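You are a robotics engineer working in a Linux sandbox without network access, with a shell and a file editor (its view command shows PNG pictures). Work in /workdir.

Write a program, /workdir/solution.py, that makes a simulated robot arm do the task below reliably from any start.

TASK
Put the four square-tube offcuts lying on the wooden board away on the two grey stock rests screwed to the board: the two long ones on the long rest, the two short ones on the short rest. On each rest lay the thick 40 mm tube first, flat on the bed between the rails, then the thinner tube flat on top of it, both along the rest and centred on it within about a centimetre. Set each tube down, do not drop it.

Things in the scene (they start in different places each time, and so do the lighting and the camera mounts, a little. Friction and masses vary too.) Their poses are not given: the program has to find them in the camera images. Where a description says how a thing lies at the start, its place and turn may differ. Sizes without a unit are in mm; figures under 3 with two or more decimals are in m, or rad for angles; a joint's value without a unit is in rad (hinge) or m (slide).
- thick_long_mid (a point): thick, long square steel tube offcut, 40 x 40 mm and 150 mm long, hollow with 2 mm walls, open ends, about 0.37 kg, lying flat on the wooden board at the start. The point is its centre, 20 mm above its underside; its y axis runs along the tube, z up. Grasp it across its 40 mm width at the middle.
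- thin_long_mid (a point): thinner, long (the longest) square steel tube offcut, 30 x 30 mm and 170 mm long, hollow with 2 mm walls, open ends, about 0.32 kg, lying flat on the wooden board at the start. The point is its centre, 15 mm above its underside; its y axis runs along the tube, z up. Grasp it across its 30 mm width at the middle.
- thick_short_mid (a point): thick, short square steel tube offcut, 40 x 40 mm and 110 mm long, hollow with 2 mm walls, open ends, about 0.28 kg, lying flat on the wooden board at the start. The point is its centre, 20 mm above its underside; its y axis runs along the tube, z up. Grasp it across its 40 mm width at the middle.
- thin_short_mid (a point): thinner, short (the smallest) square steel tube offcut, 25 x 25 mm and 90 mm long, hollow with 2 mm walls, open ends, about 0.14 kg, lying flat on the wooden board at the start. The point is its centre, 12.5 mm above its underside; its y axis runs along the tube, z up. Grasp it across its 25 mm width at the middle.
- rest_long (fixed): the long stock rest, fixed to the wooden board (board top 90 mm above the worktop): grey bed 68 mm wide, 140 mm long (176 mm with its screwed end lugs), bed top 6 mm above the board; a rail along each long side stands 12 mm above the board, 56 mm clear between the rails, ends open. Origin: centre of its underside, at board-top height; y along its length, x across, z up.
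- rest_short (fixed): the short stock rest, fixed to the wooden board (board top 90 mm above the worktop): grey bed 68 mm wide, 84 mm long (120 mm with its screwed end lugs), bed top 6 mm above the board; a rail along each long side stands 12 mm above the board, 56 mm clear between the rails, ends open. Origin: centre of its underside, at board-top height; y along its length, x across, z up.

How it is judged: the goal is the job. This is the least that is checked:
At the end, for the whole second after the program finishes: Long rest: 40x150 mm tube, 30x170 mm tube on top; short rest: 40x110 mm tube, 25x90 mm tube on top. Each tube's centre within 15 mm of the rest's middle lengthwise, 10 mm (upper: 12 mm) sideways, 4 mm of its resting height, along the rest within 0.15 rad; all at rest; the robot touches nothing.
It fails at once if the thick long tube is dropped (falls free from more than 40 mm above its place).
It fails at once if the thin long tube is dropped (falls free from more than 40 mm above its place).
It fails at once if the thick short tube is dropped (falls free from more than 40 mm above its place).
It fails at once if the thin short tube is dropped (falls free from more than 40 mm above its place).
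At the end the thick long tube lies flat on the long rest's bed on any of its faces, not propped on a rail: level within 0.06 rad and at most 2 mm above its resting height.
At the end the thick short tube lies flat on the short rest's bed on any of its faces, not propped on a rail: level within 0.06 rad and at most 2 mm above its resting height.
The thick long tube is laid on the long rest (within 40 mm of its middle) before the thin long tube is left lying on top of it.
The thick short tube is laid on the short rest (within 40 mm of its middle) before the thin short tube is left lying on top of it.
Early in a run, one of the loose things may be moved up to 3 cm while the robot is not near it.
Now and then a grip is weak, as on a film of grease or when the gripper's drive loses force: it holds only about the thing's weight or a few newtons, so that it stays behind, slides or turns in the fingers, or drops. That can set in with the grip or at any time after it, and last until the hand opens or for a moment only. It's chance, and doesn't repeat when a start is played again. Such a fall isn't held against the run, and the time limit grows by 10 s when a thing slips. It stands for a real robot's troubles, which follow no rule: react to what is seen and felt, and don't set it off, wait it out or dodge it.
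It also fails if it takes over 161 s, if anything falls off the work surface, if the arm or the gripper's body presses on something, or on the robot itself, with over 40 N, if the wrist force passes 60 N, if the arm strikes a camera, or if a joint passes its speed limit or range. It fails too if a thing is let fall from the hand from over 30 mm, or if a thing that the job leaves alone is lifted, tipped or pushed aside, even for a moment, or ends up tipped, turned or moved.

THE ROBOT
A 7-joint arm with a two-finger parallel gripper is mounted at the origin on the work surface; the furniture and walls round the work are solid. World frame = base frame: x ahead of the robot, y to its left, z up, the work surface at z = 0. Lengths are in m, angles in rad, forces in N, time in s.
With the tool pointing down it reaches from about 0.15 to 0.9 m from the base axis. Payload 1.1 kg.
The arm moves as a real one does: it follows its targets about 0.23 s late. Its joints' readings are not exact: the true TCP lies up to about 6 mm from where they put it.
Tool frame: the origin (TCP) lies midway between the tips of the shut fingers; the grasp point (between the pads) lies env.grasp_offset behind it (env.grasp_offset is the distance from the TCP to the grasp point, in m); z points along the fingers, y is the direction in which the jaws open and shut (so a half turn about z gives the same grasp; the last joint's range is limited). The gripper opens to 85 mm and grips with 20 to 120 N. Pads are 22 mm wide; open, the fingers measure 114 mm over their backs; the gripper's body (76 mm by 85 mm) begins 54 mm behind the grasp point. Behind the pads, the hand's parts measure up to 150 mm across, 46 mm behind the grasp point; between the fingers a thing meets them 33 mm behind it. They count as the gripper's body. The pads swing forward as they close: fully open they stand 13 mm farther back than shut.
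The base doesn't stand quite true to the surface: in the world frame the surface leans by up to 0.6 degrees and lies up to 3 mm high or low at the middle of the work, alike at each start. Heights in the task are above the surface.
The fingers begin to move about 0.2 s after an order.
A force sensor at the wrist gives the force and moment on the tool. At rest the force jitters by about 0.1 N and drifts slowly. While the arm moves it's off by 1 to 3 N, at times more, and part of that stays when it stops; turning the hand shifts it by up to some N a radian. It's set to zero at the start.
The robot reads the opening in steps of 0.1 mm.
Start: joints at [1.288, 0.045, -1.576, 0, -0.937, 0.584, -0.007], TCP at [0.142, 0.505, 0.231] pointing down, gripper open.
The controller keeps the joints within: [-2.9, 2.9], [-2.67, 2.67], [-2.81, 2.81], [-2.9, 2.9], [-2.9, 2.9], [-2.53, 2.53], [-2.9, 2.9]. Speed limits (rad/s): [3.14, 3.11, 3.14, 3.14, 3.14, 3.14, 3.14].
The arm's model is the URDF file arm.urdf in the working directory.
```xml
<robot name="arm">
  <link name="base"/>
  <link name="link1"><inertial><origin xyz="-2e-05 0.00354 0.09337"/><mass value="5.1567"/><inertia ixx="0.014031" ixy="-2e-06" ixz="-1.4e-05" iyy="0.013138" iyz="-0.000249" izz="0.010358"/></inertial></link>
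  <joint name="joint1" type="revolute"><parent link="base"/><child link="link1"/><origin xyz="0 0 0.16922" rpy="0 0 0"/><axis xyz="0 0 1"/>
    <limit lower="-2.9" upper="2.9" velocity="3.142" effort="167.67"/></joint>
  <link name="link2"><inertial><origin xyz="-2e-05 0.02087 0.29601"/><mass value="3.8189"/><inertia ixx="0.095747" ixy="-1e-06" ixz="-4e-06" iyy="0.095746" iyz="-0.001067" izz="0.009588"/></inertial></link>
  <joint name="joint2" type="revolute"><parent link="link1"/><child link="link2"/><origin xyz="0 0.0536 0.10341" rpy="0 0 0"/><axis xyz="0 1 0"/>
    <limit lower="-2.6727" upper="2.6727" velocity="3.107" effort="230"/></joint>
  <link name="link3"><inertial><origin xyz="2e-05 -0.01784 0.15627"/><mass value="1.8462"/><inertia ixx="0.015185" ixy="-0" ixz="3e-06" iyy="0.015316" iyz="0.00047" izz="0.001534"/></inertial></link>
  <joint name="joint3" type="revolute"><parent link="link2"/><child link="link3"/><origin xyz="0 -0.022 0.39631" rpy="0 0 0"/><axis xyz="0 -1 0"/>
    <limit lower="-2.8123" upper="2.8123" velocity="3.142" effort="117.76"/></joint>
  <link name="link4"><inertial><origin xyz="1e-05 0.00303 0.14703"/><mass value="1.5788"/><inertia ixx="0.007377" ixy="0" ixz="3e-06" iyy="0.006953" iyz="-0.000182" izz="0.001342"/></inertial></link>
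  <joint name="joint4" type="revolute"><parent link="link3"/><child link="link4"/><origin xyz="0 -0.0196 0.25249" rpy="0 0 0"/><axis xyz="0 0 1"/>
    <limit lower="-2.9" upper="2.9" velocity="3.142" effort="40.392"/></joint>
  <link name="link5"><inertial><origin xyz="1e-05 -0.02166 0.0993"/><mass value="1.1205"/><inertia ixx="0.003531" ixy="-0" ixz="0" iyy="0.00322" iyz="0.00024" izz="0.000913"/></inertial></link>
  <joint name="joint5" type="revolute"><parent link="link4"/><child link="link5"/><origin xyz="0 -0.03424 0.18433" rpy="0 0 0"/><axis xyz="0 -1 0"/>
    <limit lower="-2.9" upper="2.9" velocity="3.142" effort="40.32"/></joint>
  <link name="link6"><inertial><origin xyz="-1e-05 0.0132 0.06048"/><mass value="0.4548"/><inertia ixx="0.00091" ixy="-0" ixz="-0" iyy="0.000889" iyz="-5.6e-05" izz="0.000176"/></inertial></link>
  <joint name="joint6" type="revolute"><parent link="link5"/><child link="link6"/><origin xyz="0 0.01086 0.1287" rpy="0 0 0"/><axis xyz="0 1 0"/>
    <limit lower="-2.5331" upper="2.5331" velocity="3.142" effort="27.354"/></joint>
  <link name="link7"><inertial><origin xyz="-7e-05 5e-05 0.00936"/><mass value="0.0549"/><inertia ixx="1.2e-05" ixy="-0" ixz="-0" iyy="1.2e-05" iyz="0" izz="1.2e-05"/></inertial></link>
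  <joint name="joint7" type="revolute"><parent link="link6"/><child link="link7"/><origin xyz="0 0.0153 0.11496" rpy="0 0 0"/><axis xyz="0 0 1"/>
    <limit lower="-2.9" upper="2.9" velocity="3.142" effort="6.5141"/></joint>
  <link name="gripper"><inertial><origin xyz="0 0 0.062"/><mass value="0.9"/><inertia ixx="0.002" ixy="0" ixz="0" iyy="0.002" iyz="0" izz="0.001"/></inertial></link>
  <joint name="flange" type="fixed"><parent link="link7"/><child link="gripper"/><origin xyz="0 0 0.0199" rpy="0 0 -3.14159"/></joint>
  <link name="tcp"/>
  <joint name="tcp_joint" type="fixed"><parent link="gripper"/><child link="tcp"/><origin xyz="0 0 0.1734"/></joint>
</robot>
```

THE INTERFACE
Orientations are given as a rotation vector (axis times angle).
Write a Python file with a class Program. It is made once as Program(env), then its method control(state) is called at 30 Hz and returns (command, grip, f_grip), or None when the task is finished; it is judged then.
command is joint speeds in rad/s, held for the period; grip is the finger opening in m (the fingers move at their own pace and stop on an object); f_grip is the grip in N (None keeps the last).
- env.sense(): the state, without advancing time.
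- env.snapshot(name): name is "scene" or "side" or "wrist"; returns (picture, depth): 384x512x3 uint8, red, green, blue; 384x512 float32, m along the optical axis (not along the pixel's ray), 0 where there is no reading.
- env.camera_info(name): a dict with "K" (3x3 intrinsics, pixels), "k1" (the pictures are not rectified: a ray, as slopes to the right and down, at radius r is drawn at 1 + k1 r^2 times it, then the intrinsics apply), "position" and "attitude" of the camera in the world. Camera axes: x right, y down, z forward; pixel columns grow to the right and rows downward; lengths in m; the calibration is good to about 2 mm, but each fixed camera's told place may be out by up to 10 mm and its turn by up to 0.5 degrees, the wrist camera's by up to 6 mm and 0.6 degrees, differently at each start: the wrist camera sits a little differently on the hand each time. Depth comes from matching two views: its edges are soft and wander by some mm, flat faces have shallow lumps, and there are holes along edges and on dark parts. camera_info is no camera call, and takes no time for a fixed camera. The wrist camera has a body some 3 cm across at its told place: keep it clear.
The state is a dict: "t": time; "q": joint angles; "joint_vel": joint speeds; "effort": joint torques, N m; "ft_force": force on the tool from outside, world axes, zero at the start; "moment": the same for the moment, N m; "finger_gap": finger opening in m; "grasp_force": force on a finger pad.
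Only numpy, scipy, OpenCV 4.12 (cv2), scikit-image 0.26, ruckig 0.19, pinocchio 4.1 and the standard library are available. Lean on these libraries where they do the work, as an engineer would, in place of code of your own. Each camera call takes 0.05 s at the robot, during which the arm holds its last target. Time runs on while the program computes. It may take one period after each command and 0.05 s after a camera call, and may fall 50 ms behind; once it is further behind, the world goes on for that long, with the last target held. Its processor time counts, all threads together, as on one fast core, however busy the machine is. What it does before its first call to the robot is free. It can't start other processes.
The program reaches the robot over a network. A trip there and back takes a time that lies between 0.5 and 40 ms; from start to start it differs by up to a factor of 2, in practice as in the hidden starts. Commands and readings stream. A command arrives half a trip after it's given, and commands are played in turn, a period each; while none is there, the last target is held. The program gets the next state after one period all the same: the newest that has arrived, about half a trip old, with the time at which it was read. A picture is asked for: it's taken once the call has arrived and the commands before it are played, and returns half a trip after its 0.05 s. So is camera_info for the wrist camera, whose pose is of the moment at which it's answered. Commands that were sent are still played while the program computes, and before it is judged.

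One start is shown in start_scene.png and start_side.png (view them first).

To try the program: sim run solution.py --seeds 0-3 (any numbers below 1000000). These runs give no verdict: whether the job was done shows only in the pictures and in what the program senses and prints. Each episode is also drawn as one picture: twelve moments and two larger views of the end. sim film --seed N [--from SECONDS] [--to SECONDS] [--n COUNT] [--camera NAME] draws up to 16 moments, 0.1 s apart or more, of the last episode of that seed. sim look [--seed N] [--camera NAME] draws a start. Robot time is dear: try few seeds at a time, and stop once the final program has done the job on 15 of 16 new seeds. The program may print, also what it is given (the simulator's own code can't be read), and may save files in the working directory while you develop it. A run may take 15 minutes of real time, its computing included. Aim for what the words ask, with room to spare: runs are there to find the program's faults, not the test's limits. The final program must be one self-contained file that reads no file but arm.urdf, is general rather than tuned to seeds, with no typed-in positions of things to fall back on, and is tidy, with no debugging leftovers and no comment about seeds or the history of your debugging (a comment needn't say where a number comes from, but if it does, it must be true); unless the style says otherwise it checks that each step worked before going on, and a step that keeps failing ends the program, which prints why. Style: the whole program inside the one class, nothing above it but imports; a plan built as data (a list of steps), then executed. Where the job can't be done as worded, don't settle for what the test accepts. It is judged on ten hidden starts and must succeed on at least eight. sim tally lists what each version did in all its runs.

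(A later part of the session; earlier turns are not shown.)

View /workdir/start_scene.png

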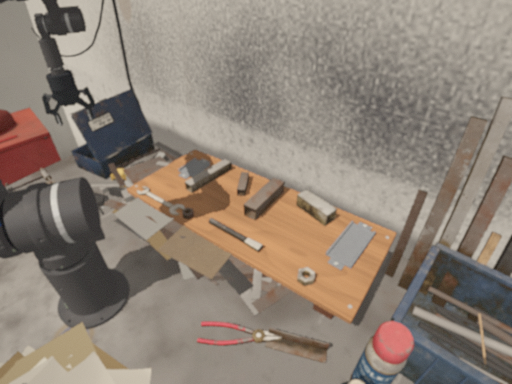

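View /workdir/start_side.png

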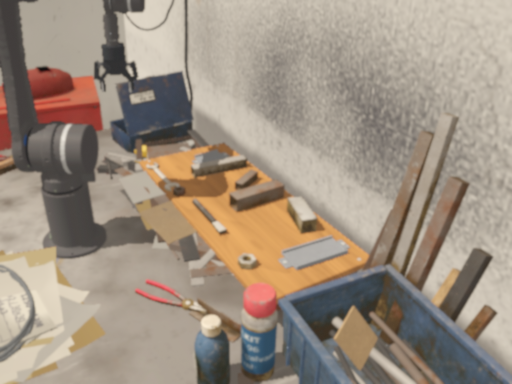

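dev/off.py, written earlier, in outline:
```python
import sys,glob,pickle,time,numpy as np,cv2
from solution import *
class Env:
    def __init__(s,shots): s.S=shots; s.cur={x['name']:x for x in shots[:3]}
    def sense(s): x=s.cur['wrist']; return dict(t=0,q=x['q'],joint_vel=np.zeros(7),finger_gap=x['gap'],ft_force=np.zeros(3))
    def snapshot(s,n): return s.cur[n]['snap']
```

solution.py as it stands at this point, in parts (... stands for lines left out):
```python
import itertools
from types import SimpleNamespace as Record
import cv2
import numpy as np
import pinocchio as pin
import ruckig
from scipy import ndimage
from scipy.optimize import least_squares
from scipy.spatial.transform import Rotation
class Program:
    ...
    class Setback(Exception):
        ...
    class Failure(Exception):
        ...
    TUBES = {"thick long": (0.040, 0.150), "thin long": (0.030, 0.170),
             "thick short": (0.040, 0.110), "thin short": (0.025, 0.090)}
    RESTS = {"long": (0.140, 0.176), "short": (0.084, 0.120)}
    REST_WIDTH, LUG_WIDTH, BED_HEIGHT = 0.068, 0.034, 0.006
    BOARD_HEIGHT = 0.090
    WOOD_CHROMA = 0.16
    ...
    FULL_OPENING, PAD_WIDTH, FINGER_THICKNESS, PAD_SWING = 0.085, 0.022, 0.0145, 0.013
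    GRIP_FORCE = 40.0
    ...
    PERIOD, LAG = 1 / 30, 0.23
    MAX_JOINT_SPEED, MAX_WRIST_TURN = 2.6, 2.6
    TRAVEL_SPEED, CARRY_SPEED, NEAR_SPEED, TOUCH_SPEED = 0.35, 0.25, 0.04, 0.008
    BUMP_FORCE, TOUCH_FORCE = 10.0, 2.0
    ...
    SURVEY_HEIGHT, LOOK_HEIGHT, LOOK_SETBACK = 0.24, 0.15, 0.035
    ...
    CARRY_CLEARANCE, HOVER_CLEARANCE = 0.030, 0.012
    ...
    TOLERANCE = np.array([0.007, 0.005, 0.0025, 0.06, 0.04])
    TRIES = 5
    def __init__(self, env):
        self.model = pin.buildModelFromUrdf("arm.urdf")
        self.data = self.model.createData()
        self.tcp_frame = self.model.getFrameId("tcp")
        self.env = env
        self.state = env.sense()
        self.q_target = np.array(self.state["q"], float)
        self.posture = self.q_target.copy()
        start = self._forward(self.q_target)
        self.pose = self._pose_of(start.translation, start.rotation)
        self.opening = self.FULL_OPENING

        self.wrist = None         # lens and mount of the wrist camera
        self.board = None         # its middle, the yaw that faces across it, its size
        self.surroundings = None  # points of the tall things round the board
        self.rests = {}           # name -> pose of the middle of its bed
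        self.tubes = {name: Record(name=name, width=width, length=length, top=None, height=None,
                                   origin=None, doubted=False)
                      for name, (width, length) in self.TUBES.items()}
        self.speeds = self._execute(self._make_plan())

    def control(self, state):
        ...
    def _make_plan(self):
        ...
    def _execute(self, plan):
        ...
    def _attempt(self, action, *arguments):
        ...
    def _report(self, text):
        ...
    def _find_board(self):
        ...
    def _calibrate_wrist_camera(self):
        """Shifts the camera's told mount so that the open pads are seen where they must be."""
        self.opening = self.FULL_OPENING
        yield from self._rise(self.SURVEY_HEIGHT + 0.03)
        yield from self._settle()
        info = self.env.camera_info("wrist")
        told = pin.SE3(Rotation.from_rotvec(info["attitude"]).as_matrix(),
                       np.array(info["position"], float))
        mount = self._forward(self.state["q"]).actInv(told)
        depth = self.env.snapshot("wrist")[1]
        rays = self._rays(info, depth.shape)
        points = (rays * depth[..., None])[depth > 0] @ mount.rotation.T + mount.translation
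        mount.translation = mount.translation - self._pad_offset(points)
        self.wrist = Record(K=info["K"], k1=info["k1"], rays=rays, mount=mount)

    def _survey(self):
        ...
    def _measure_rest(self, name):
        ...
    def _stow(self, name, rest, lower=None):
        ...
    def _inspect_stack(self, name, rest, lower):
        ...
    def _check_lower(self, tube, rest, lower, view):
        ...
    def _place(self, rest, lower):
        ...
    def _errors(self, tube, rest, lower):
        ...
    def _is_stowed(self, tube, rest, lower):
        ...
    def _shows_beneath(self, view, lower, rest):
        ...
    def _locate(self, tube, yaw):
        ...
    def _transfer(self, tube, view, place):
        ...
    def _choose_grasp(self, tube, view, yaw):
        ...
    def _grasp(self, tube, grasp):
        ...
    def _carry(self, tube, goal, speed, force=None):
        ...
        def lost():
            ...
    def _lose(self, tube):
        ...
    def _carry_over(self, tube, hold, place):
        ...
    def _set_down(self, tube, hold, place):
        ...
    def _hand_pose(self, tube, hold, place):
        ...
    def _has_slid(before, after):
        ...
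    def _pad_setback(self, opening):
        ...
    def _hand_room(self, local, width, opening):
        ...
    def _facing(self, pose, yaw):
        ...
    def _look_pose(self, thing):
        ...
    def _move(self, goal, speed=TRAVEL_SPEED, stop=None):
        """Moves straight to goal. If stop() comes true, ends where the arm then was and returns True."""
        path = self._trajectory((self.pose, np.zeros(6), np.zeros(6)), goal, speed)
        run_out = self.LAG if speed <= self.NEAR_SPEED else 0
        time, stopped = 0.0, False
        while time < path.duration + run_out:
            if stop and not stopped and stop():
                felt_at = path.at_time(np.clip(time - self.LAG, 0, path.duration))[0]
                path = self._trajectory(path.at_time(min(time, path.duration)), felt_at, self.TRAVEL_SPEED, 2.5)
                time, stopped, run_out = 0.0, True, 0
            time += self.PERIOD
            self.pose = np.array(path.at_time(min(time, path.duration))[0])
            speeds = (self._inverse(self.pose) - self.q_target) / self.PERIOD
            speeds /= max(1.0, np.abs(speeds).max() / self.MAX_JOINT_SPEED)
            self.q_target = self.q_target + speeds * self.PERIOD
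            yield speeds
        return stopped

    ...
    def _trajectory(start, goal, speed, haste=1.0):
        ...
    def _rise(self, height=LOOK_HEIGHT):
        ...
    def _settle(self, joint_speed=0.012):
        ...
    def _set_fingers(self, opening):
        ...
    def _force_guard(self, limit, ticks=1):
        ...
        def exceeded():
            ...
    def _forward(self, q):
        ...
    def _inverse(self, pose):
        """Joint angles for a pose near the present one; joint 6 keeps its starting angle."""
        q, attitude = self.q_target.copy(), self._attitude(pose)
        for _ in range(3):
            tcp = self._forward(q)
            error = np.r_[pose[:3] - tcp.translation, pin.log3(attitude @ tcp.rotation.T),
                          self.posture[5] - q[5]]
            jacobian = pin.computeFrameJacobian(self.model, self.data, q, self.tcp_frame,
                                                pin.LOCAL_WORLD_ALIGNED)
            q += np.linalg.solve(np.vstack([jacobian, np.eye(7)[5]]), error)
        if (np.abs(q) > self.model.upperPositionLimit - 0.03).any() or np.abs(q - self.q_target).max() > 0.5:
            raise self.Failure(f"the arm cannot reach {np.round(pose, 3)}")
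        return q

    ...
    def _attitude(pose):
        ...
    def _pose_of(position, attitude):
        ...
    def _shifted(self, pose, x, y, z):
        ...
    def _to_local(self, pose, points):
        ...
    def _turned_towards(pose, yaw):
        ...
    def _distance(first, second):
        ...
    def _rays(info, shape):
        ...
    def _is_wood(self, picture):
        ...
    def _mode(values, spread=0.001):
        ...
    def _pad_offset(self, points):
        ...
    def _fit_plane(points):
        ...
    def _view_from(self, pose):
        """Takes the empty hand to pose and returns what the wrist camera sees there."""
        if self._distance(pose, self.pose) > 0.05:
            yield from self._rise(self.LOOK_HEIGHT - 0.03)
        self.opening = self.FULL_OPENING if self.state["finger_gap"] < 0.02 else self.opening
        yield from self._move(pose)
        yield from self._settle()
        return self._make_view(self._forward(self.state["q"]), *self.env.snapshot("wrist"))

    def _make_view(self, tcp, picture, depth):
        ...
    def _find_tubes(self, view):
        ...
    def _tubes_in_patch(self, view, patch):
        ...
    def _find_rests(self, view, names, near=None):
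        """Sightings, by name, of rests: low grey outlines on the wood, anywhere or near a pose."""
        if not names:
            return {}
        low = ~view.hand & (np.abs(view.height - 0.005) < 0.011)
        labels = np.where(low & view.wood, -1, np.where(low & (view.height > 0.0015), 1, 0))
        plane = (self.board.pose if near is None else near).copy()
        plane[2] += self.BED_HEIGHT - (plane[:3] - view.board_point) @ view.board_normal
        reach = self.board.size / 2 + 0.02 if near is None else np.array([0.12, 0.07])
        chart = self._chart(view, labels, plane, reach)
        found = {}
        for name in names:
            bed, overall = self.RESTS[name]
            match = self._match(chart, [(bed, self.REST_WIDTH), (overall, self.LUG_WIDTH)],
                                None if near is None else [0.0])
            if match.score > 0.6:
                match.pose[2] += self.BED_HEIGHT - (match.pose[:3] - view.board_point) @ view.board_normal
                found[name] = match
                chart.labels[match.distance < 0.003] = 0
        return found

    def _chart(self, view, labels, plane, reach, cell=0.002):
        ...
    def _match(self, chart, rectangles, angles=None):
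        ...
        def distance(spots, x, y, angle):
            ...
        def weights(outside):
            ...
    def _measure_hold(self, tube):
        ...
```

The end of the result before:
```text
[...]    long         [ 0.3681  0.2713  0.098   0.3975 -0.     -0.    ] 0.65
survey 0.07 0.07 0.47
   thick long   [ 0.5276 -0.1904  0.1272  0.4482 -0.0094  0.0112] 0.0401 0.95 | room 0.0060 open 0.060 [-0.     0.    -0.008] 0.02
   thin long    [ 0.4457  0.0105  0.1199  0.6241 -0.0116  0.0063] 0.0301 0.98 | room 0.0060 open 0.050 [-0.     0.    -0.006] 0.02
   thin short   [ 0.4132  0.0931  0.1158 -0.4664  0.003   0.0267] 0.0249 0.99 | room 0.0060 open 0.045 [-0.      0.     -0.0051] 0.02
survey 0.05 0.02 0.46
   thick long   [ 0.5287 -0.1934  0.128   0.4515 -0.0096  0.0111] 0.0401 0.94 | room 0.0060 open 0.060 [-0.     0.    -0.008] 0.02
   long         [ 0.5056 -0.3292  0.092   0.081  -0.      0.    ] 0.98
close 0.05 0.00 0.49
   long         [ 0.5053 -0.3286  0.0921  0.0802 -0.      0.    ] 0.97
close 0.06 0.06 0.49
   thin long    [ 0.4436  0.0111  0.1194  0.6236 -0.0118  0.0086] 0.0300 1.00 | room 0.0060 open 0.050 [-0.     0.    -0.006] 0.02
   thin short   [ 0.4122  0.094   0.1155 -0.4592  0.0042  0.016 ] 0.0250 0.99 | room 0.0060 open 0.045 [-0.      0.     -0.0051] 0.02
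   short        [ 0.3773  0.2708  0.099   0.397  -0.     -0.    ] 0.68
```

```bash
cd /workdir; python3 - <<'E'
s=open('solution.py').read()
s=s.replace("            if match.score > 0.6:\n                match.pose[2]","            if match.score > 0.72 and match.filled > 0.9:\n                match.pose[2]")
s=s.replace('''        self.opening = self.FULL_OPENING if self.state["finger_gap"] < 0.02 else self.opening
''','''        self.opening = self.FULL_OPENING
''')
open('solution.py','w').write(s)
E
cat > dev/wrap.py <<'E'

import pickle as _pk, time as _tm, os as _os
class _Env:
    def __init__(s, env, prog): s.e=env; s.p=prog; s.grasp_offset=env.grasp_offset; s.shots=[]
    def sense(s): return s.e.sense()
    def camera_info(s,n):
        i=s.e.camera_info(n); s.shots.append(dict(kind='info',name=n,info=i)); return i
    def snapshot(s,n):
        r=s.e.snapshot(n); s.shots.append(dict(kind='snap',name=n,snap=r,state=dict(s.p.state),pose=s.p.pose.copy())); return r
_Base=Program
class Program(_Base):
    def __init__(s, env):
        s.log=[]; s.notes=[]; s.id='%d'%(_tm.time()*1000%1e9)
        super().__init__(_Env(env,s)); print('id',s.id)
    def _report(s,t): s.notes.append((s.state['t'],t)); super()._report(t)
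    def _note(s,t):
        s.notes.append((s.state['t'],t))
        if VERBOSE: super()._report('    '+t)
    def _measure_hold(s,tube):
        h=yield from super()._measure_hold(tube)
        s._note('hold %s'%(None if h is None else (np.round(h.centre*1000,1),round(h.pitch,3)),)); return h
    def _choose_grasp(s,tube,view,yaw):
        g=super()._choose_grasp(tube,view,yaw)
        s._note('grasp %s pose %s room %.1f open %.0f hold %s'%(tube.name,np.round(g.pose,3),g.room*1000,g.opening*1000,np.round(g.hold.centre*1000,1))); return g
    def _carry(s,tube,goal,speed,force=None):
        r=yield from super()._carry(tube,goal,speed,force)
        if force or r: s._note('carry stop=%s z-goal=%.1f'%(r,(s.pose[2]-goal[2])*1000))
        return r
    def control(s,st):
        r=super().control(st)
        s.log.append((dict(st),s.pose.copy(),s.opening))
        if r is None or len(s.log)%600==0: s._dump(r is None)
        return r
    def _dump(s,full):
        _pk.dump(dict(log=s.log,notes=s.notes,shots=s.env.shots if full else [],rests=s.rests),open('/workdir/data/r_%s.pkl'%s.id,'wb')) if full else None
VERBOSE=True
E
cat > dev/reach.py <<'E'
from off import *
S=pickle.load(open(sorted(glob.glob('data/p1_*'))[0],'rb'))['shots']; e=Env(S); p=Program(e); list(p._find_board())
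mx=0;Q=[]
def go(g):
    global mx
    for c in p._move(np.array(g)): mx=max(mx,abs(c).max()); Q.append(p.q_target)
go(np.r_[p.pose[:2],.36,p.pose[3:]])
rng=np.random.default_rng(0)
for i in range(200):
    g=p._shifted(p.board.pose,rng.choice([-.14,.13,0]),rng.choice([-.36,.36,0]),-rng.choice([0,.24])); g[3]=rng.uniform(-2,2)
    if g[2]<.1: g[4:]=rng.uniform(-.5,.5,2)*(i%2)
    go(p._facing(g,0.3)[0])
print(mx,np.min(Q,0),np.max(Q,0))
for a in (-.33,-.2,0,.2,.33):
  for b in (0,.06,.12):
    g=p._shifted(p.board.pose,b,a,-.01); r=[]
    for y in np.arange(0,6.28,.785):
        g[3]=.28+y; r.append(p._hand_room(p._to_local(g,p.surroundings),0,.085))
    print(a,b,np.round(r,3))
E
OMP_NUM_THREADS=1 python3 dev/reach.py
```

```text
Traceback (most recent call last):
  File "/workdir/dev/reach.py", line 12, in <module>
    go(p._facing(g,0.3)[0])
    ~~^^^^^^^^^^^^^^^^^^^^^
  File "/workdir/dev/reach.py", line 6, in go
    for c in p._move(np.array(g)): mx=max(mx,abs(c).max()); Q.append(p.q_target)
             ~~~~~~~^^^^^^^^^^^^^
  File "/workdir/solution.py", line 481, in _move
    speeds = (self._inverse(self.pose) - self.q_target) / self.PERIOD
              ~~~~~~~~~~~~~^^^^^^^^^^^
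  File "/workdir/solution.py", line 545, in _inverse
    raise self.Failure(f"the arm cannot reach {np.round(pose, 3)}")
solution.Program.Failure: the arm cannot reach [ 0.678 -0.358  0.326  1.712 -0.003  0.002]
```

```bash
cd /workdir; python3 - <<'E'
s=open('solution.py').read()
s=s.replace('''joint 6 keeps its starting angle."""
        q, attitude = self.q_target.copy(), self._attitude(pose)
''','''joints 5 and 6 share the wrist's bend."""
        q, attitude = self.q_target.copy(), self._attitude(pose)
        share = np.array([0, 0, 0, 0, 1, 1, 0])
''')
s=s.replace("self.posture[5] - q[5]]","share @ (self.posture - q)]").replace("np.eye(7)[5]]","share]")
open('solution.py','w').write(s)
E
sed -i 's/rng.choice(\[0,.24\])/rng.choice([0,.18])/' dev/reach.py
OMP_NUM_THREADS=1 python3 dev/reach.py
```

```text
Traceback (most recent call last):
  File "/workdir/dev/reach.py", line 12, in <module>
    go(p._facing(g,0.3)[0])
    ~~^^^^^^^^^^^^^^^^^^^^^
  File "/workdir/dev/reach.py", line 6, in go
    for c in p._move(np.array(g)): mx=max(mx,abs(c).max()); Q.append(p.q_target)
             ~~~~~~~^^^^^^^^^^^^^
  File "/workdir/solution.py", line 481, in _move
    speeds = (self._inverse(self.pose) - self.q_target) / self.PERIOD
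              ~~~~~~~~~~~~~^^^^^^^^^^^
  File "/workdir/solution.py", line 546, in _inverse
    raise self.Failure(f"the arm cannot reach {np.round(pose, 3)}")
solution.Program.Failure: the arm cannot reach [ 0.297  0.106  0.09  -0.746 -0.167  0.327]
```

```bash
cd /workdir; python3 - <<'E'
s=open('dev/reach.py').read()
s=s.replace("    go(p._facing(g,0.3)[0])","    try: go(p._facing(g,0.3)[0]); go(np.r_[p.pose[:2],.24,p.pose[3],0,0])\n    except Exception as x: print(x,g,p.q_target,Q[-10]); p.q_target=q0.copy(); p.pose=p0.copy()").replace("rng=","q0=p.q_target.copy();p0=p.pose.copy();rng=")
open('dev/reach.py','w').write(s)
E
OMP_NUM_THREADS=1 python3 dev/reach.py
```

```text
2.6 [-1.0568 -0.9672 -2.5849 -0.5068 -1.1776  0.1451 -2.5199] [ 1.4244  1.1452 -0.3028  0.5831 -0.4976  0.825   2.6643]
-0.33 0 [0.14  0.108 0.157 0.123 0.191 0.122 0.157 0.108]
-0.33 0.06 [0.082 0.065 0.099 0.08  0.132 0.079 0.1   0.065]
-0.33 0.12 [0.024 0.023 0.041 0.038 0.074 0.037 0.041 0.023]
-0.2 0 [0.138 0.105 0.155 0.12  0.189 0.118 0.155 0.104]
-0.2 0.06 [0.078 0.063 0.095 0.078 0.13  0.076 0.095 0.061]
-0.2 0.12 [0.019 0.02  0.036 0.035 0.07  0.033 0.036 0.019]
0 0 [0.134 0.102 0.151 0.116 0.184 0.114 0.151 0.101]
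0 0.06 [0.074 0.059 0.091 0.074 0.126 0.072 0.091 0.058]
0 0.12 [0.017 0.017 0.033 0.032 0.066 0.03  0.033 0.016]
0.2 0 [0.116 0.099 0.133 0.113 0.117 0.113 0.102 0.098]
0.2 0.06 [0.07  0.056 0.087 0.07  0.098 0.07  0.082 0.056]
0.2 0.12 [0.011 0.014 0.028 0.028 0.063 0.028 0.028 0.013]
0.33 0 [0.042 0.058 0.052 0.093 0.056 0.058 0.052 0.045]
0.33 0.06 [0.017 0.017 0.024 0.051 0.02  0.016 0.015 0.009]
0.33 0.12 [-0.007 -0.013  0.005  0.009 -0.007 -0.013 -0.008 -0.008]
```

```bash
cd /workdir; python3 - <<'E'
s=open('solution.py').read()
s=s.replace('''        time, stopped = 0.0, False
        while time < path.duration + run_out:
''','''        time, stopped, excess = 0.0, False, 0.0
        while time < path.duration + run_out or excess > 1:
''')
s=s.replace('''            speeds /= max(1.0, np.abs(speeds).max() / self.MAX_JOINT_SPEED)
''','''            excess = np.abs(speeds).max() / self.MAX_JOINT_SPEED
            speeds /= max(1.0, excess)
''')
open('solution.py','w').write(s)
E
cat solution.py dev/wrap.py > dev/d.py; sim run dev/d.py --seeds 2
```

```text
seed 2: ran (80.18 s, 1.18 s of it while the program computed)
  peaks (forces smoothed over 0.04 s; joint_speed as a share of its limit): {'wrist_N': 14.59, 'joint_speed': 0.54}
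  printed:
    id 215674504
    [ 15.7 s]     grasp thick long pose [ 0.512 -0.086  0.102 -1.343  0.     0.   ] room 6.0 open 56 hold [10.5  0.  -8. ]
    [ 20.3 s]     carry stop=True z-goal=-13.8
    [ 20.5 s]     hold (array([ 9.3,  0. , -6.4]), np.float64(0.006))
    [ 23.5 s]     hold (array([ 9.4,  0. , -6.4]), np.float64(0.006))
    [ 24.7 s]     hold (array([ 9.4,  0. , -6.4]), np.float64(0.005))
    [ 26.9 s]     carry stop=True z-goal=3.9
    [ 29.2 s] thick long tube is in place: +2.5 mm along, +2.4 mm across, -0.2 mm high, turned -0.003, tilted 0.008
    [ 31.1 s]     grasp thick short pose [ 0.43  -0.096  0.102 -0.822  0.     0.   ] room 6.0 open 60 hold [-0.  0. -8.]
    [ 35.6 s]     carry stop=True z-goal=-16.0
    [ 35.9 s]     hold (array([-2.6,  0. , -6.3]), np.float64(0.001))
    [ 38.9 s]     hold (array([-2.6,  0. , -6.2]), np.float64(0.002))
    [ 39.9 s]     hold (array([-2.6,  0. , -6.3]), np.float64(0.003))
    [ 42.1 s]     carry stop=True z-goal=3.5
    [ 44.5 s] thick short tube is in place: +3.3 mm along, -0.2 mm across, -0.2 mm high, turned +0.005, tilted 0.011
    [ 46.7 s]     grasp thin short pose [0.491 0.095 0.098 1.401 0.    0.   ] room 6.0 open 45 hold [-0.   0.  -5.1]
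    [ 51.2 s]     carry stop=True z-goal=-16.0
    [ 51.5 s]     hold (array([-0.8,  0. , -3.5]), np.float64(-0.006))
    [ 54.4 s]     hold (array([-0.8,  0. , -3.5]), np.float64(-0.005))
    [ 55.2 s]     hold (array([-0.8,  0. , -3.4]), np.float64(-0.011))
    [ 57.4 s]     carry stop=True z-goal=3.3
    [ 59.5 s] thin short tube is in place: +2.8 mm along, +0.1 mm across, -0.3 mm high, turned -0.002, tilted 0.013
    [ 61.8 s]     grasp thin long pose [0.431 0.109 0.1   1.451 0.    0.   ] room 6.0 open 50 hold [-0.  0. -6.]
    [ 66.3 s]     carry stop=True z-goal=-16.0
    [ 66.6 s]     hold (array([-1.4,  0. , -4.4]), np.float64(-0.008))
    [ 69.8 s]     hold (array([-1.4,  0. , -4.4]), np.float64(-0.008))
    [ 71.0 s]     hold (array([-1.4,  0. , -4.4]), np.float64(-0.008))
    [ 73.2 s]     carry stop=True z-goal=3.4
    [ 75.3 s] thin long tube is in place: +2.0 mm along, +2.0 mm across, -0.3 mm high, turned -0.005, tilted 0.008
    [ 78.7 s] done: all four tubes are stowed
seed 2 drawn, picture: /workdir/pics/film_5_2.png
1 run
```

View /workdir/pics/film_5_2.png

```bash
cd /workdir; cat > dev/lg.py <<'E'
import sys,pickle,numpy as np,pinocchio as pin
np.set_printoptions(precision=2,suppress=True,linewidth=200)
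d=pickle.load(open('data/r_%s.pkl'%sys.argv[1],'rb'))
m=pin.buildModelFromUrdf('arm.urdf'); D=m.createData()
a,b=float(sys.argv[2]),float(sys.argv[3]); n=int(sys.argv[4])
for st,pose,op in d['log'][::n]:
    if a<=st['t']<=b:
        pin.framesForwardKinematics(m,D,np.array(st['q'])); p=D.oMf[m.getFrameId('tcp')].translation
        print('%.2f'%st['t'],'tgt',pose[:3]*1000,'act',p*1000,'F',st['ft_force'],'op %.0f gap %.1f gf %.1f'%(op*1000,st['finger_gap']*1000,st['grasp_force']))
E
python3 dev/lg.py 215674504 18.3 28 2
```

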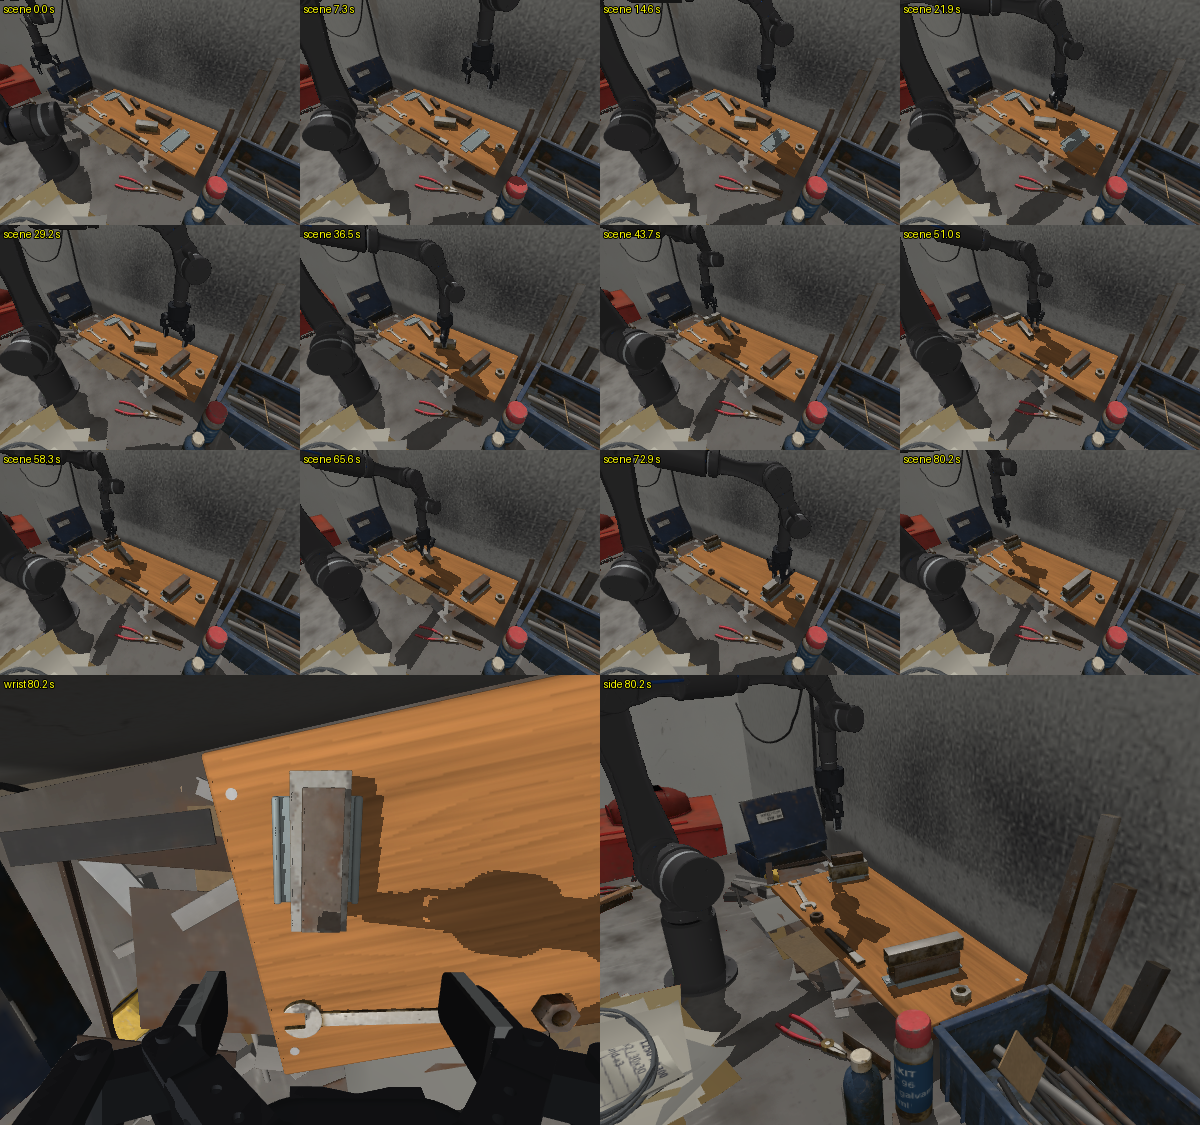

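```text
18.30 tgt [512.28 -85.96 108.53] act [512.83 -86.06 119.75] F [-0.65  0.45  0.61] op 56 gap 56.1 gf 0.0
18.37 tgt [512.28 -85.96 105.86] act [512.84 -86.06 117.1 ] F [-0.56 -0.12  0.77] op 56 gap 56.1 gf 0.0
18.43 tgt [512.28 -85.96 103.3 ] act [512.84 -86.06 114.44] F [-0.52  0.39  0.7 ] op 56 gap 56.1 gf 0.0
18.50 tgt [512.28 -85.96 101.82] act [512.84 -86.06 111.77] F [-0.38  1.04 -0.38] op 56 gap 56.1 gf 0.0
18.57 tgt [512.28 -85.96 101.62] act [512.84 -86.06 109.13] F [-0.6   0.8  -0.63] op 56 gap 56.1 gf 0.0
18.63 tgt [512.28 -85.96 101.62] act [512.76 -86.04 106.69] F [-0.62  0.22 -0.38] op 56 gap 56.1 gf 0.0
18.70 tgt [512.28 -85.96 101.62] act [512.63 -86.03 104.81] F [-0.45 -0.6   0.42] op 56 gap 56.1 gf 0.0
18.77 tgt [512.28 -85.96 101.62] act [512.63 -86.02 103.66] F [-0.24  0.23 -0.05] op 56 gap 56.1 gf 0.0
18.83 tgt [512.28 -85.96 101.62] act [512.72 -86.04 103.08] F [-0.32  0.19  0.04] op 56 gap 56.1 gf 0.0
18.90 tgt [512.28 -85.96 101.62] act [512.84 -86.06 102.81] F [-0.58  0.3  -0.08] op 56 gap 56.1 gf 0.0
18.97 tgt [512.28 -85.96 101.62] act [512.91 -86.07 102.67] F [-0.54  0.57 -0.02] op 56 gap 56.1 gf 0.0
19.03 tgt [512.28 -85.96 101.62] act [512.93 -86.08 102.57] F [-0.74  0.37  0.13] op 56 gap 56.1 gf 0.0
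19.10 tgt [512.28 -85.96 101.62] act [512.92 -86.08 102.49] F [-0.8   0.27  0.04] op 0 gap 56.1 gf 0.0
19.17 tgt [512.28 -85.96 101.62] act [512.91 -86.07 102.43] F [-0.83  0.25  0.26] op 0 gap 56.1 gf 0.0
19.23 tgt [512.28 -85.96 101.62] act [512.9  -86.07 102.39] F [-0.61  0.24  0.01] op 0 gap 56.1 gf 0.0
19.30 tgt [512.28 -85.96 101.62] act [512.88 -86.07 102.35] F [-0.57  0.35  0.02] op 0 gap 54.6 gf 0.0
19.37 tgt [512.28 -85.96 101.62] act [512.87 -86.07 102.33] F [-0.65  0.17 -0.05] op 0 gap 45.3 gf 0.0
19.43 tgt [512.28 -85.96 101.62] act [513.32 -86.17 102.49] F [-5.59  1.91 14.6 ] op 0 gap 39.3 gf 44.1
19.50 tgt [512.28 -85.96 101.62] act [513.34 -86.18 102.49] F [-2.57  0.43 11.73] op 0 gap 39.3 gf 43.7
19.57 tgt [512.28 -85.96 101.65] act [513.34 -86.18 102.49] F [-2.8   0.67 11.98] op 0 gap 39.3 gf 43.7
19.63 tgt [512.28 -85.96 102.45] act [513.34 -86.17 102.49] F [-2.56  0.48 12.1 ] op 0 gap 39.3 gf 43.7
19.70 tgt [512.28 -85.96 105.36] act [513.34 -86.17 102.48] F [-2.66  0.5  11.94] op 0 gap 39.3 gf 43.7
19.77 tgt [512.28 -85.96 110.14] act [513.34 -86.17 102.49] F [-2.54  0.73 12.19] op 0 gap 39.3 gf 43.7
19.83 tgt [512.28 -85.96 115.34] act [513.34 -86.18 102.49] F [-2.83  0.6  12.  ] op 0 gap 39.3 gf 43.7
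19.90 tgt [512.28 -85.96 119.46] act [513.33 -86.17 102.51] F [-0.63  0.11  2.6 ] op 0 gap 39.3 gf 42.7
19.97 tgt [512.28 -85.96 121.32] act [511.88 -85.91 102.9 ] F [-0.43  0.28 -5.72] op 0 gap 39.3 gf 41.8
20.03 tgt [512.28 -85.96 119.85] act [509.73 -85.53 105.65] F [-1.86  0.04 -3.85] op 0 gap 39.3 gf 41.8
20.10 tgt [512.28 -85.96 112.93] act [510.47 -85.66 110.4 ] F [-1.09  0.16 -4.08] op 0 gap 39.3 gf 41.8
20.17 tgt [512.28 -85.96 108.14] act [512.18 -85.96 114.76] F [-0.64 -0.2  -3.05] op 0 gap 39.3 gf 41.8
20.23 tgt [512.28 -85.96 107.85] act [513.12 -86.13 116.33] F [ 0.02  0.39 -3.19] op 0 gap 39.3 gf 41.8
20.30 tgt [512.28 -85.96 107.85] act [513.07 -86.12 116.29] F [-0.67 -0.13 -3.75] op 0 gap 39.3 gf 41.8
20.37 tgt [512.28 -85.96 107.85] act [513.17 -86.14 116.12] F [-1.36  0.06 -4.08] op 0 gap 39.3 gf 41.8
20.43 tgt [512.28 -85.96 107.85] act [513.9  -86.27 115.03] F [-0.57 -0.07 -3.62] op 0 gap 39.3 gf 41.8
20.50 tgt [512.28 -85.96 107.85] act [513.84 -86.25 113.28] F [-0.61  0.52 -4.02] op 0 gap 39.3 gf 41.8
20.63 tgt [512.28 -85.96 108.1 ] act [513.   -86.11 110.47] F [-0.79  0.65 -3.83] op 0 gap 39.3 gf 41.8
20.70 tgt [512.28 -85.96 109.83] act [512.91 -86.09 109.74] F [-0.35  0.48 -4.04] op 0 gap 39.3 gf 41.8
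20.77 tgt [512.28 -85.96 114.46] act [512.86 -86.09 109.36] F [-0.38  0.09 -3.91] op 0 gap 39.3 gf 41.8
20.83 tgt [512.28 -85.96 122.54] act [512.85 -86.08 109.33] F [-0.55 -0.1  -3.92] op 0 gap 39.3 gf 41.8
20.90 tgt [512.28 -85.96 133.09] act [512.85 -86.08 109.32] F [-0.84 -0.37 -3.63] op 0 gap 39.3 gf 41.8
20.97 tgt [512.28 -85.96 144.61] act [512.26 -85.98 109.81] F [ 0.65 -0.62 -4.73] op 0 gap 39.3 gf 41.8
21.03 tgt [512.28 -85.96 155.64] act [510.31 -85.63 114.02] F [-1.05  1.36 -4.45] op 0 gap 39.3 gf 41.8
21.10 tgt [512.28 -85.96 164.69] act [510.47 -85.66 122.51] F [-0.69  0.88 -4.47] op 0 gap 39.3 gf 41.8
21.17 tgt [512.28 -85.96 170.48] act [511.94 -85.92 133.52] F [-1.08  0.35 -3.52] op 0 gap 39.3 gf 41.8
21.23 tgt [512.28 -85.96 173.02] act [513.17 -86.14 144.9 ] F [-1.88  2.02 -4.05] op 0 gap 39.3 gf 41.8
21.30 tgt [512.28 -85.96 173.59] act [513.86 -86.26 154.95] F [-0.84  1.6  -3.74] op 0 gap 39.3 gf 41.8
21.37 tgt [512.28 -85.98 173.6 ] act [514.09 -86.3  162.64] F [-0.95  0.5  -2.87] op 0 gap 39.3 gf 41.8
21.43 tgt [512.2  -86.34 173.6 ] act [513.94 -86.27 167.66] F [-0.36 -0.38 -3.35] op 0 gap 39.3 gf 41.8
21.50 tgt [511.92 -87.72 173.6 ] act [513.51 -86.2  170.45] F [-0.1   0.08 -3.53] op 0 gap 39.3 gf 41.8
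21.57 tgt [511.3  -90.66 173.6 ] act [513.03 -86.12 171.83] F [-0.85 -0.32 -3.82] op 0 gap 39.3 gf 41.8
21.63 tgt [510.34 -95.29 173.6 ] act [512.62 -86.35 172.52] F [-1.04  0.24 -3.81] op 0 gap 39.3 gf 41.8
21.70 tgt [ 509.03 -101.61  173.6 ] act [512.25 -87.37 172.96] F [-0.93 -0.11 -2.95] op 0 gap 39.3 gf 41.8
21.77 tgt [ 507.37 -109.61  173.6 ] act [511.78 -89.49 173.29] F [-0.73 -0.16 -3.48] op 0 gap 39.3 gf 41.8
21.83 tgt [ 505.38 -119.18  173.6 ] act [511.09 -92.91 173.5 ] F [ 0.5  -1.14 -4.24] op 0 gap 39.3 gf 41.8
21.90 tgt [ 503.18 -129.76  173.6 ] act [510.1  -97.76 173.62] F [-0.11 -0.96 -2.31] op 0 gap 39.3 gf 41.8
21.97 tgt [ 500.91 -140.69  173.6 ] act [ 508.79 -104.16  173.67] F [-1.22 -1.1  -3.  ] op 0 gap 39.3 gf 41.8
22.03 tgt [ 498.64 -151.64  173.6 ] act [ 507.14 -112.    173.74] F [ 0.2  -0.41 -2.84] op 0 gap 39.3 gf 41.8
22.10 tgt [ 496.36 -162.59  173.6 ] act [ 505.4  -121.06  174.12] F [-0.43 -0.69 -2.46] op 0 gap 39.3 gf 41.8
22.17 tgt [ 494.09 -173.53  173.6 ] act [ 503.54 -130.94  174.73] F [-1.19 -0.54 -2.2 ] op 0 gap 39.3 gf 41.8
22.23 tgt [ 491.82 -184.48  173.6 ] act [ 501.59 -141.33  175.61] F [-0.7  -1.48 -4.14] op 0 gap 39.3 gf 41.8
22.30 tgt [ 489.54 -195.43  173.6 ] act [ 499.6  -152.01  176.6 ] F [-0.6  -0.47 -4.06] op 0 gap 39.3 gf 41.8
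22.37 tgt [ 487.27 -206.37  173.6 ] act [ 497.53 -162.82  177.12] F [ 1.39 -1.33 -3.33] op 0 gap 39.3 gf 41.8
22.43 tgt [ 485.   -217.32  173.6 ] act [ 495.29 -173.68  177.24] F [-1.01 -0.3  -3.52] op 0 gap 39.3 gf 41.8
22.50 tgt [ 482.73 -228.22  173.6 ] act [ 492.99 -184.56  177.22] F [-0.66 -0.36 -4.99] op 0 gap 39.3 gf 41.8
22.57 tgt [ 480.58 -238.6   173.6 ] act [ 490.69 -195.47  177.2 ] F [ 0.14 -1.04 -4.19] op 0 gap 39.3 gf 41.8
22.63 tgt [ 478.67 -247.79  173.6 ] act [ 488.41 -206.4   177.2 ] F [ 0.2  -0.91 -2.7 ] op 0 gap 39.3 gf 41.8
22.70 tgt [ 477.1  -255.34  173.6 ] act [ 486.16 -217.22  177.21] F [-0.47  0.1  -2.55] op 0 gap 39.3 gf 41.8
22.77 tgt [ 475.88 -261.21  173.6 ] act [ 483.98 -227.67  177.21] F [-2.61 -0.72 -3.83] op 0 gap 39.3 gf 41.8
22.83 tgt [ 475.01 -265.4   173.6 ] act [ 481.93 -237.36  177.21] F [-2.08 -0.59 -4.68] op 0 gap 39.3 gf 41.8
22.90 tgt [ 474.49 -267.9   173.6 ] act [ 480.09 -245.94  177.19] F [-1.15 -1.82 -3.67] op 0 gap 39.3 gf 41.8
22.97 tgt [ 474.27 -268.95  173.6 ] act [ 478.51 -253.15  177.17] F [-1.84 -1.05 -5.09] op 0 gap 39.3 gf 41.8
23.03 tgt [ 474.23 -269.16  173.6 ] act [ 477.25 -258.86  177.15] F [-1.25 -1.22 -3.8 ] op 0 gap 39.3 gf 41.8
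23.10 tgt [ 474.23 -269.16  173.6 ] act [ 476.31 -263.03  177.14] F [-0.79 -1.06 -3.75] op 0 gap 39.3 gf 41.8
23.17 tgt [ 474.23 -269.16  173.6 ] act [ 475.68 -265.79  177.13] F [-0.29 -0.88 -3.56] op 0 gap 39.3 gf 41.8
23.23 tgt [ 474.23 -269.16  173.6 ] act [ 475.31 -267.43  177.07] F [ 0.22 -0.38 -3.34] op 0 gap 39.3 gf 41.9
23.30 tgt [ 474.23 -269.16  173.6 ] act [ 475.12 -268.3   176.7 ] F [-0.56 -0.15 -3.49] op 0 gap 39.3 gf 41.8
23.37 tgt [ 474.23 -269.16  173.6 ] act [ 474.97 -268.7   176.09] F [-0.36  0.27 -3.15] op 0 gap 39.3 gf 41.8
23.43 tgt [ 474.23 -269.16  173.6 ] act [ 474.85 -268.88  175.48] F [-0.27 -0.34 -3.7 ] op 0 gap 39.3 gf 41.8
23.50 tgt [ 474.23 -269.16  173.57] act [ 474.77 -268.98  175.03] F [-0.75 -0.59 -3.2 ] op 0 gap 39.3 gf 41.8
23.63 tgt [ 474.23 -269.16  172.77] act [ 474.71 -269.15  174.54] F [-0.53 -0.45 -3.49] op 0 gap 39.3 gf 41.8
23.70 tgt [ 474.23 -269.16  169.85] act [ 474.69 -269.21  174.43] F [-0.47 -0.39 -3.27] op 0 gap 39.3 gf 41.8
23.77 tgt [ 474.22 -269.16  165.05] act [ 474.64 -269.24  174.29] F [-0.56 -0.25 -3.21] op 0 gap 39.3 gf 41.8
23.83 tgt [ 474.22 -269.16  159.72] act [ 474.57 -269.25  173.96] F [-0.37 -0.6  -3.08] op 0 gap 39.3 gf 41.8
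23.90 tgt [ 474.22 -269.16  154.39] act [ 474.45 -269.21  173.19] F [-0.89 -0.24 -2.43] op 0 gap 39.3 gf 41.8
23.97 tgt [ 474.22 -269.16  149.06] act [ 475.07 -269.59  170.81] F [-1.15 -1.17 -3.57] op 0 gap 39.3 gf 41.8
24.03 tgt [ 474.21 -269.16  143.72] act [ 475.52 -269.88  166.39] F [-0.33 -1.09 -3.95] op 0 gap 39.3 gf 41.8
24.10 tgt [ 474.21 -269.16  138.39] act [ 475.07 -269.63  160.89] F [ 0.08 -0.56 -3.77] op 0 gap 39.3 gf 41.8
24.17 tgt [ 474.21 -269.16  133.06] act [ 474.65 -269.39  155.18] F [ 0.05  0.45 -3.93] op 0 gap 39.3 gf 41.8
24.23 tgt [ 474.21 -269.16  127.74] act [ 474.51 -269.33  149.62] F [-0.17 -0.5  -2.95] op 0 gap 39.3 gf 41.8
24.30 tgt [ 474.2  -269.16  123.11] act [ 474.52 -269.34  144.22] F [-0.48 -0.73 -4.04] op 0 gap 39.3 gf 41.8
24.37 tgt [ 474.2  -269.16  120.52] act [ 474.56 -269.37  138.9 ] F [-0.82 -0.78 -3.9 ] op 0 gap 39.3 gf 41.8
24.43 tgt [ 474.2  -269.16  119.9 ] act [ 474.56 -269.37  133.71] F [-0.41 -0.6  -4.08] op 0 gap 39.3 gf 41.8
24.50 tgt [ 474.2  -269.16  119.89] act [ 474.44 -269.29  129.03] F [-0.29 -1.08 -3.69] op 0 gap 39.3 gf 41.8
24.57 tgt [ 474.2  -269.16  119.89] act [ 474.28 -269.21  125.48] F [ 0.   -1.07 -3.87] op 0 gap 39.3 gf 41.8
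24.63 tgt [ 474.2  -269.16  119.89] act [ 474.28 -269.21  123.28] F [-0.24 -0.65 -4.1 ] op 0 gap 39.3 gf 41.8
24.70 tgt [ 474.2  -269.16  119.89] act [ 474.46 -269.31  122.15] F [-0.3  -1.02 -4.32] op 0 gap 39.3 gf 41.8
24.83 tgt [ 474.2  -269.16  119.67] act [ 474.78 -269.5   121.36] F [-0.43 -0.4  -3.67] op 0 gap 39.3 gf 41.8
24.90 tgt [ 474.2  -269.16  119.14] act [ 474.82 -269.52  121.17] F [-0.39 -0.48 -3.49] op 0 gap 39.3 gf 41.8
24.97 tgt [ 474.2  -269.16  118.61] act [ 474.82 -269.53  120.99] F [-0.4  -0.32 -3.58] op 0 gap 39.3 gf 41.8
25.03 tgt [ 474.2  -269.16  118.07] act [ 474.82 -269.52  120.7 ] F [-0.41 -0.53 -3.68] op 0 gap 39.3 gf 41.8
25.10 tgt [ 474.2  -269.16  117.54] act [ 474.8  -269.51  120.3 ] F [-0.12 -0.65 -3.59] op 0 gap 39.3 gf 41.8
25.17 tgt [ 474.2  -269.16  117.01] act [ 474.76 -269.48  119.8 ] F [ 0.06 -0.44 -3.9 ] op 0 gap 39.3 gf 41.8
25.23 tgt [ 474.2  -269.16  116.47] act [ 474.71 -269.46  119.26] F [ 0.03 -0.44 -3.79] op 0 gap 39.3 gf 41.8
25.30 tgt [ 474.2  -269.16  115.94] act [ 474.69 -269.45  118.72] F [-0.34 -0.2  -4.41] op 0 gap 39.3 gf 41.8
25.37 tgt [ 474.2  -269.16  115.41] act [ 474.68 -269.44  118.19] F [-0.58 -0.36 -4.02] op 0 gap 39.3 gf 41.8
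25.43 tgt [ 474.2  -269.16  114.87] act [ 474.67 -269.44  117.65] F [-0.61 -0.39 -3.91] op 0 gap 39.3 gf 41.8
25.50 tgt [ 474.2  -269.16  114.34] act [ 474.67 -269.44  117.12] F [-1.01 -0.37 -3.49] op 0 gap 39.3 gf 41.8
25.57 tgt [ 474.2  -269.16  113.81] act [ 474.67 -269.43  116.59] F [-0.53 -0.32 -3.16] op 0 gap 39.3 gf 41.8
25.63 tgt [ 474.2  -269.16  113.27] act [ 474.68 -269.44  116.06] F [-0.37 -0.51 -3.4 ] op 0 gap 39.3 gf 41.8
25.70 tgt [ 474.2  -269.16  112.74] act [ 474.67 -269.44  115.53] F [-0.75 -0.52 -3.33] op 0 gap 39.3 gf 41.8
25.77 tgt [ 474.2  -269.16  112.21] act [ 474.68 -269.44  114.99] F [-0.15 -0.53 -3.67] op 0 gap 39.3 gf 41.8
25.83 tgt [ 474.2  -269.16  111.67] act [ 474.68 -269.43  114.46] F [-0.27 -0.49 -3.63] op 0 gap 39.3 gf 41.8
25.90 tgt [ 474.2  -269.16  111.14] act [ 474.67 -269.44  113.92] F [-0.11 -0.76 -3.71] op 0 gap 39.3 gf 41.8
25.97 tgt [ 474.2  -269.16  110.61] act [ 474.68 -269.44  113.39] F [-0.34 -0.62 -3.54] op 0 gap 39.3 gf 41.8
26.03 tgt [ 474.2  -269.16  110.07] act [ 474.67 -269.44  112.86] F [-0.03 -0.28 -3.43] op 0 gap 39.3 gf 41.8
26.10 tgt [ 474.2  -269.16  109.54] act [ 474.68 -269.44  112.33] F [-0.12 -0.67 -3.38] op 0 gap 39.3 gf 41.8
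26.17 tgt [ 474.2  -269.16  109.01] act [ 474.68 -269.44  111.79] F [ 0.05 -0.84 -3.95] op 0 gap 39.3 gf 41.8
26.23 tgt [ 474.2  -269.16  108.47] act [ 474.68 -269.44  111.26] F [-0.34 -0.81 -3.53] op 0 gap 39.3 gf 41.8
26.30 tgt [ 474.2  -269.16  107.94] act [ 474.68 -269.44  110.72] F [-0.55 -0.65 -3.81] op 0 gap 39.3 gf 41.8
26.37 tgt [ 474.2  -269.16  107.41] act [ 474.68 -269.44  110.19] F [-0.5  -0.59 -4.3 ] op 0 gap 39.3 gf 41.8
26.43 tgt [ 474.2  -269.16  106.87] act [ 474.68 -269.44  109.66] F [-0.32 -0.57 -3.7 ] op 0 gap 39.3 gf 41.8
26.50 tgt [ 474.2  -269.16  106.34] act [ 474.68 -269.44  109.13] F [-0.53 -0.4  -3.99] op 0 gap 39.3 gf 41.8
26.57 tgt [ 474.2  -269.16  105.81] act [ 474.68 -269.44  108.59] F [-0.53 -1.3  -4.11] op 0 gap 39.3 gf 41.8
26.63 tgt [ 474.2  -269.16  105.27] act [ 474.69 -269.44  108.06] F [-0.42 -0.91 -3.71] op 0 gap 39.3 gf 41.8
26.70 tgt [ 474.2  -269.16  104.93] act [ 474.71 -269.46  107.58] F [-1.25 -0.75 -2.14] op 0 gap 39.3 gf 42.0
26.77 tgt [ 474.2  -269.16  106.63] act [ 474.96 -269.6   107.38] F [-1.36 -0.9   0.22] op 0 gap 39.3 gf 42.1
26.83 tgt [ 474.2  -269.16  106.85] act [ 475.19 -269.73  107.21] F [-1.48 -0.67  1.38] op 0 gap 39.3 gf 42.3
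26.90 tgt [ 474.2  -269.16  106.85] act [ 475.22 -269.75  107.19] F [-1.79 -0.64  1.65] op 51 gap 39.3 gf 42.3
26.97 tgt [ 474.2  -269.16  106.85] act [ 475.22 -269.75  107.19] F [-1.74 -0.69  1.56] op 51 gap 39.3 gf 42.3
27.03 tgt [ 474.2  -269.16  106.85] act [ 475.22 -269.75  107.19] F [-1.96 -0.63  1.65] op 51 gap 39.3 gf 42.3
27.10 tgt [ 474.2  -269.16  106.85] act [ 475.2  -269.73  107.16] F [-0.71 -0.21  0.17] op 51 gap 40.7 gf 0.0
27.17 tgt [ 474.2  -269.16  106.85] act [ 475.2  -269.75  107.17] F [-0.62 -1.08  0.17] op 51 gap 49.8 gf 0.0
27.23 tgt [ 474.2  -269.16  106.85] act [ 475.22 -269.75  107.18] F [-0.62 -1.02  0.25] op 51 gap 51.0 gf 0.0
27.30 tgt [ 474.2  -269.16  106.85] act [ 475.22 -269.75  107.18] F [-0.52 -0.9   0.3 ] op 51 gap 51.0 gf 0.0
27.37 tgt [ 474.2  -269.16  107.09] act [ 475.22 -269.75  107.18] F [-0.83 -0.61  0.42] op 51 gap 51.0 gf 0.0
27.43 tgt [ 474.2  -269.16  108.82] act [ 475.21 -269.75  107.18] F [-0.74 -0.85  0.31] op 51 gap 51.0 gf 0.0
27.50 tgt [ 474.2  -269.16  113.36] act [ 475.21 -269.75  107.18] F [-0.61 -0.85  0.06] op 51 gap 51.0 gf 0.0
27.57 tgt [ 474.2  -269.16  120.32] act [ 475.21 -269.75  107.17] F [-0.68 -1.14  0.09] op 51 gap 51.0 gf 0.0
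27.63 tgt [ 474.2  -269.16  128.26] act [ 474.54 -269.36  107.09] F [-0.27 -1.33 -0.47] op 51 gap 51.0 gf 0.0
27.70 tgt [ 474.2  -269.16  136.24] act [ 472.49 -268.17  108.03] F [-0.52 -0.28 -0.78] op 51 gap 51.0 gf 0.0
27.77 tgt [ 474.2  -269.16  143.61] act [ 471.97 -267.88  112.54] F [-0.54 -0.38 -1.31] op 51 gap 51.0 gf 0.0
27.83 tgt [ 474.2  -269.16  148.95] act [ 472.88 -268.4   119.85] F [-1.73 -1.45 -0.74] op 51 gap 51.0 gf 0.0
27.90 tgt [ 474.2  -269.16  151.34] act [ 473.93 -269.01  128.18] F [-0.1   0.04  0.51] op 51 gap 51.0 gf 0.0
27.97 tgt [ 474.2  -269.16  151.84] act [ 474.69 -269.44  136.09] F [0.68 0.12 0.42] op 51 gap 51.0 gf 0.0
```

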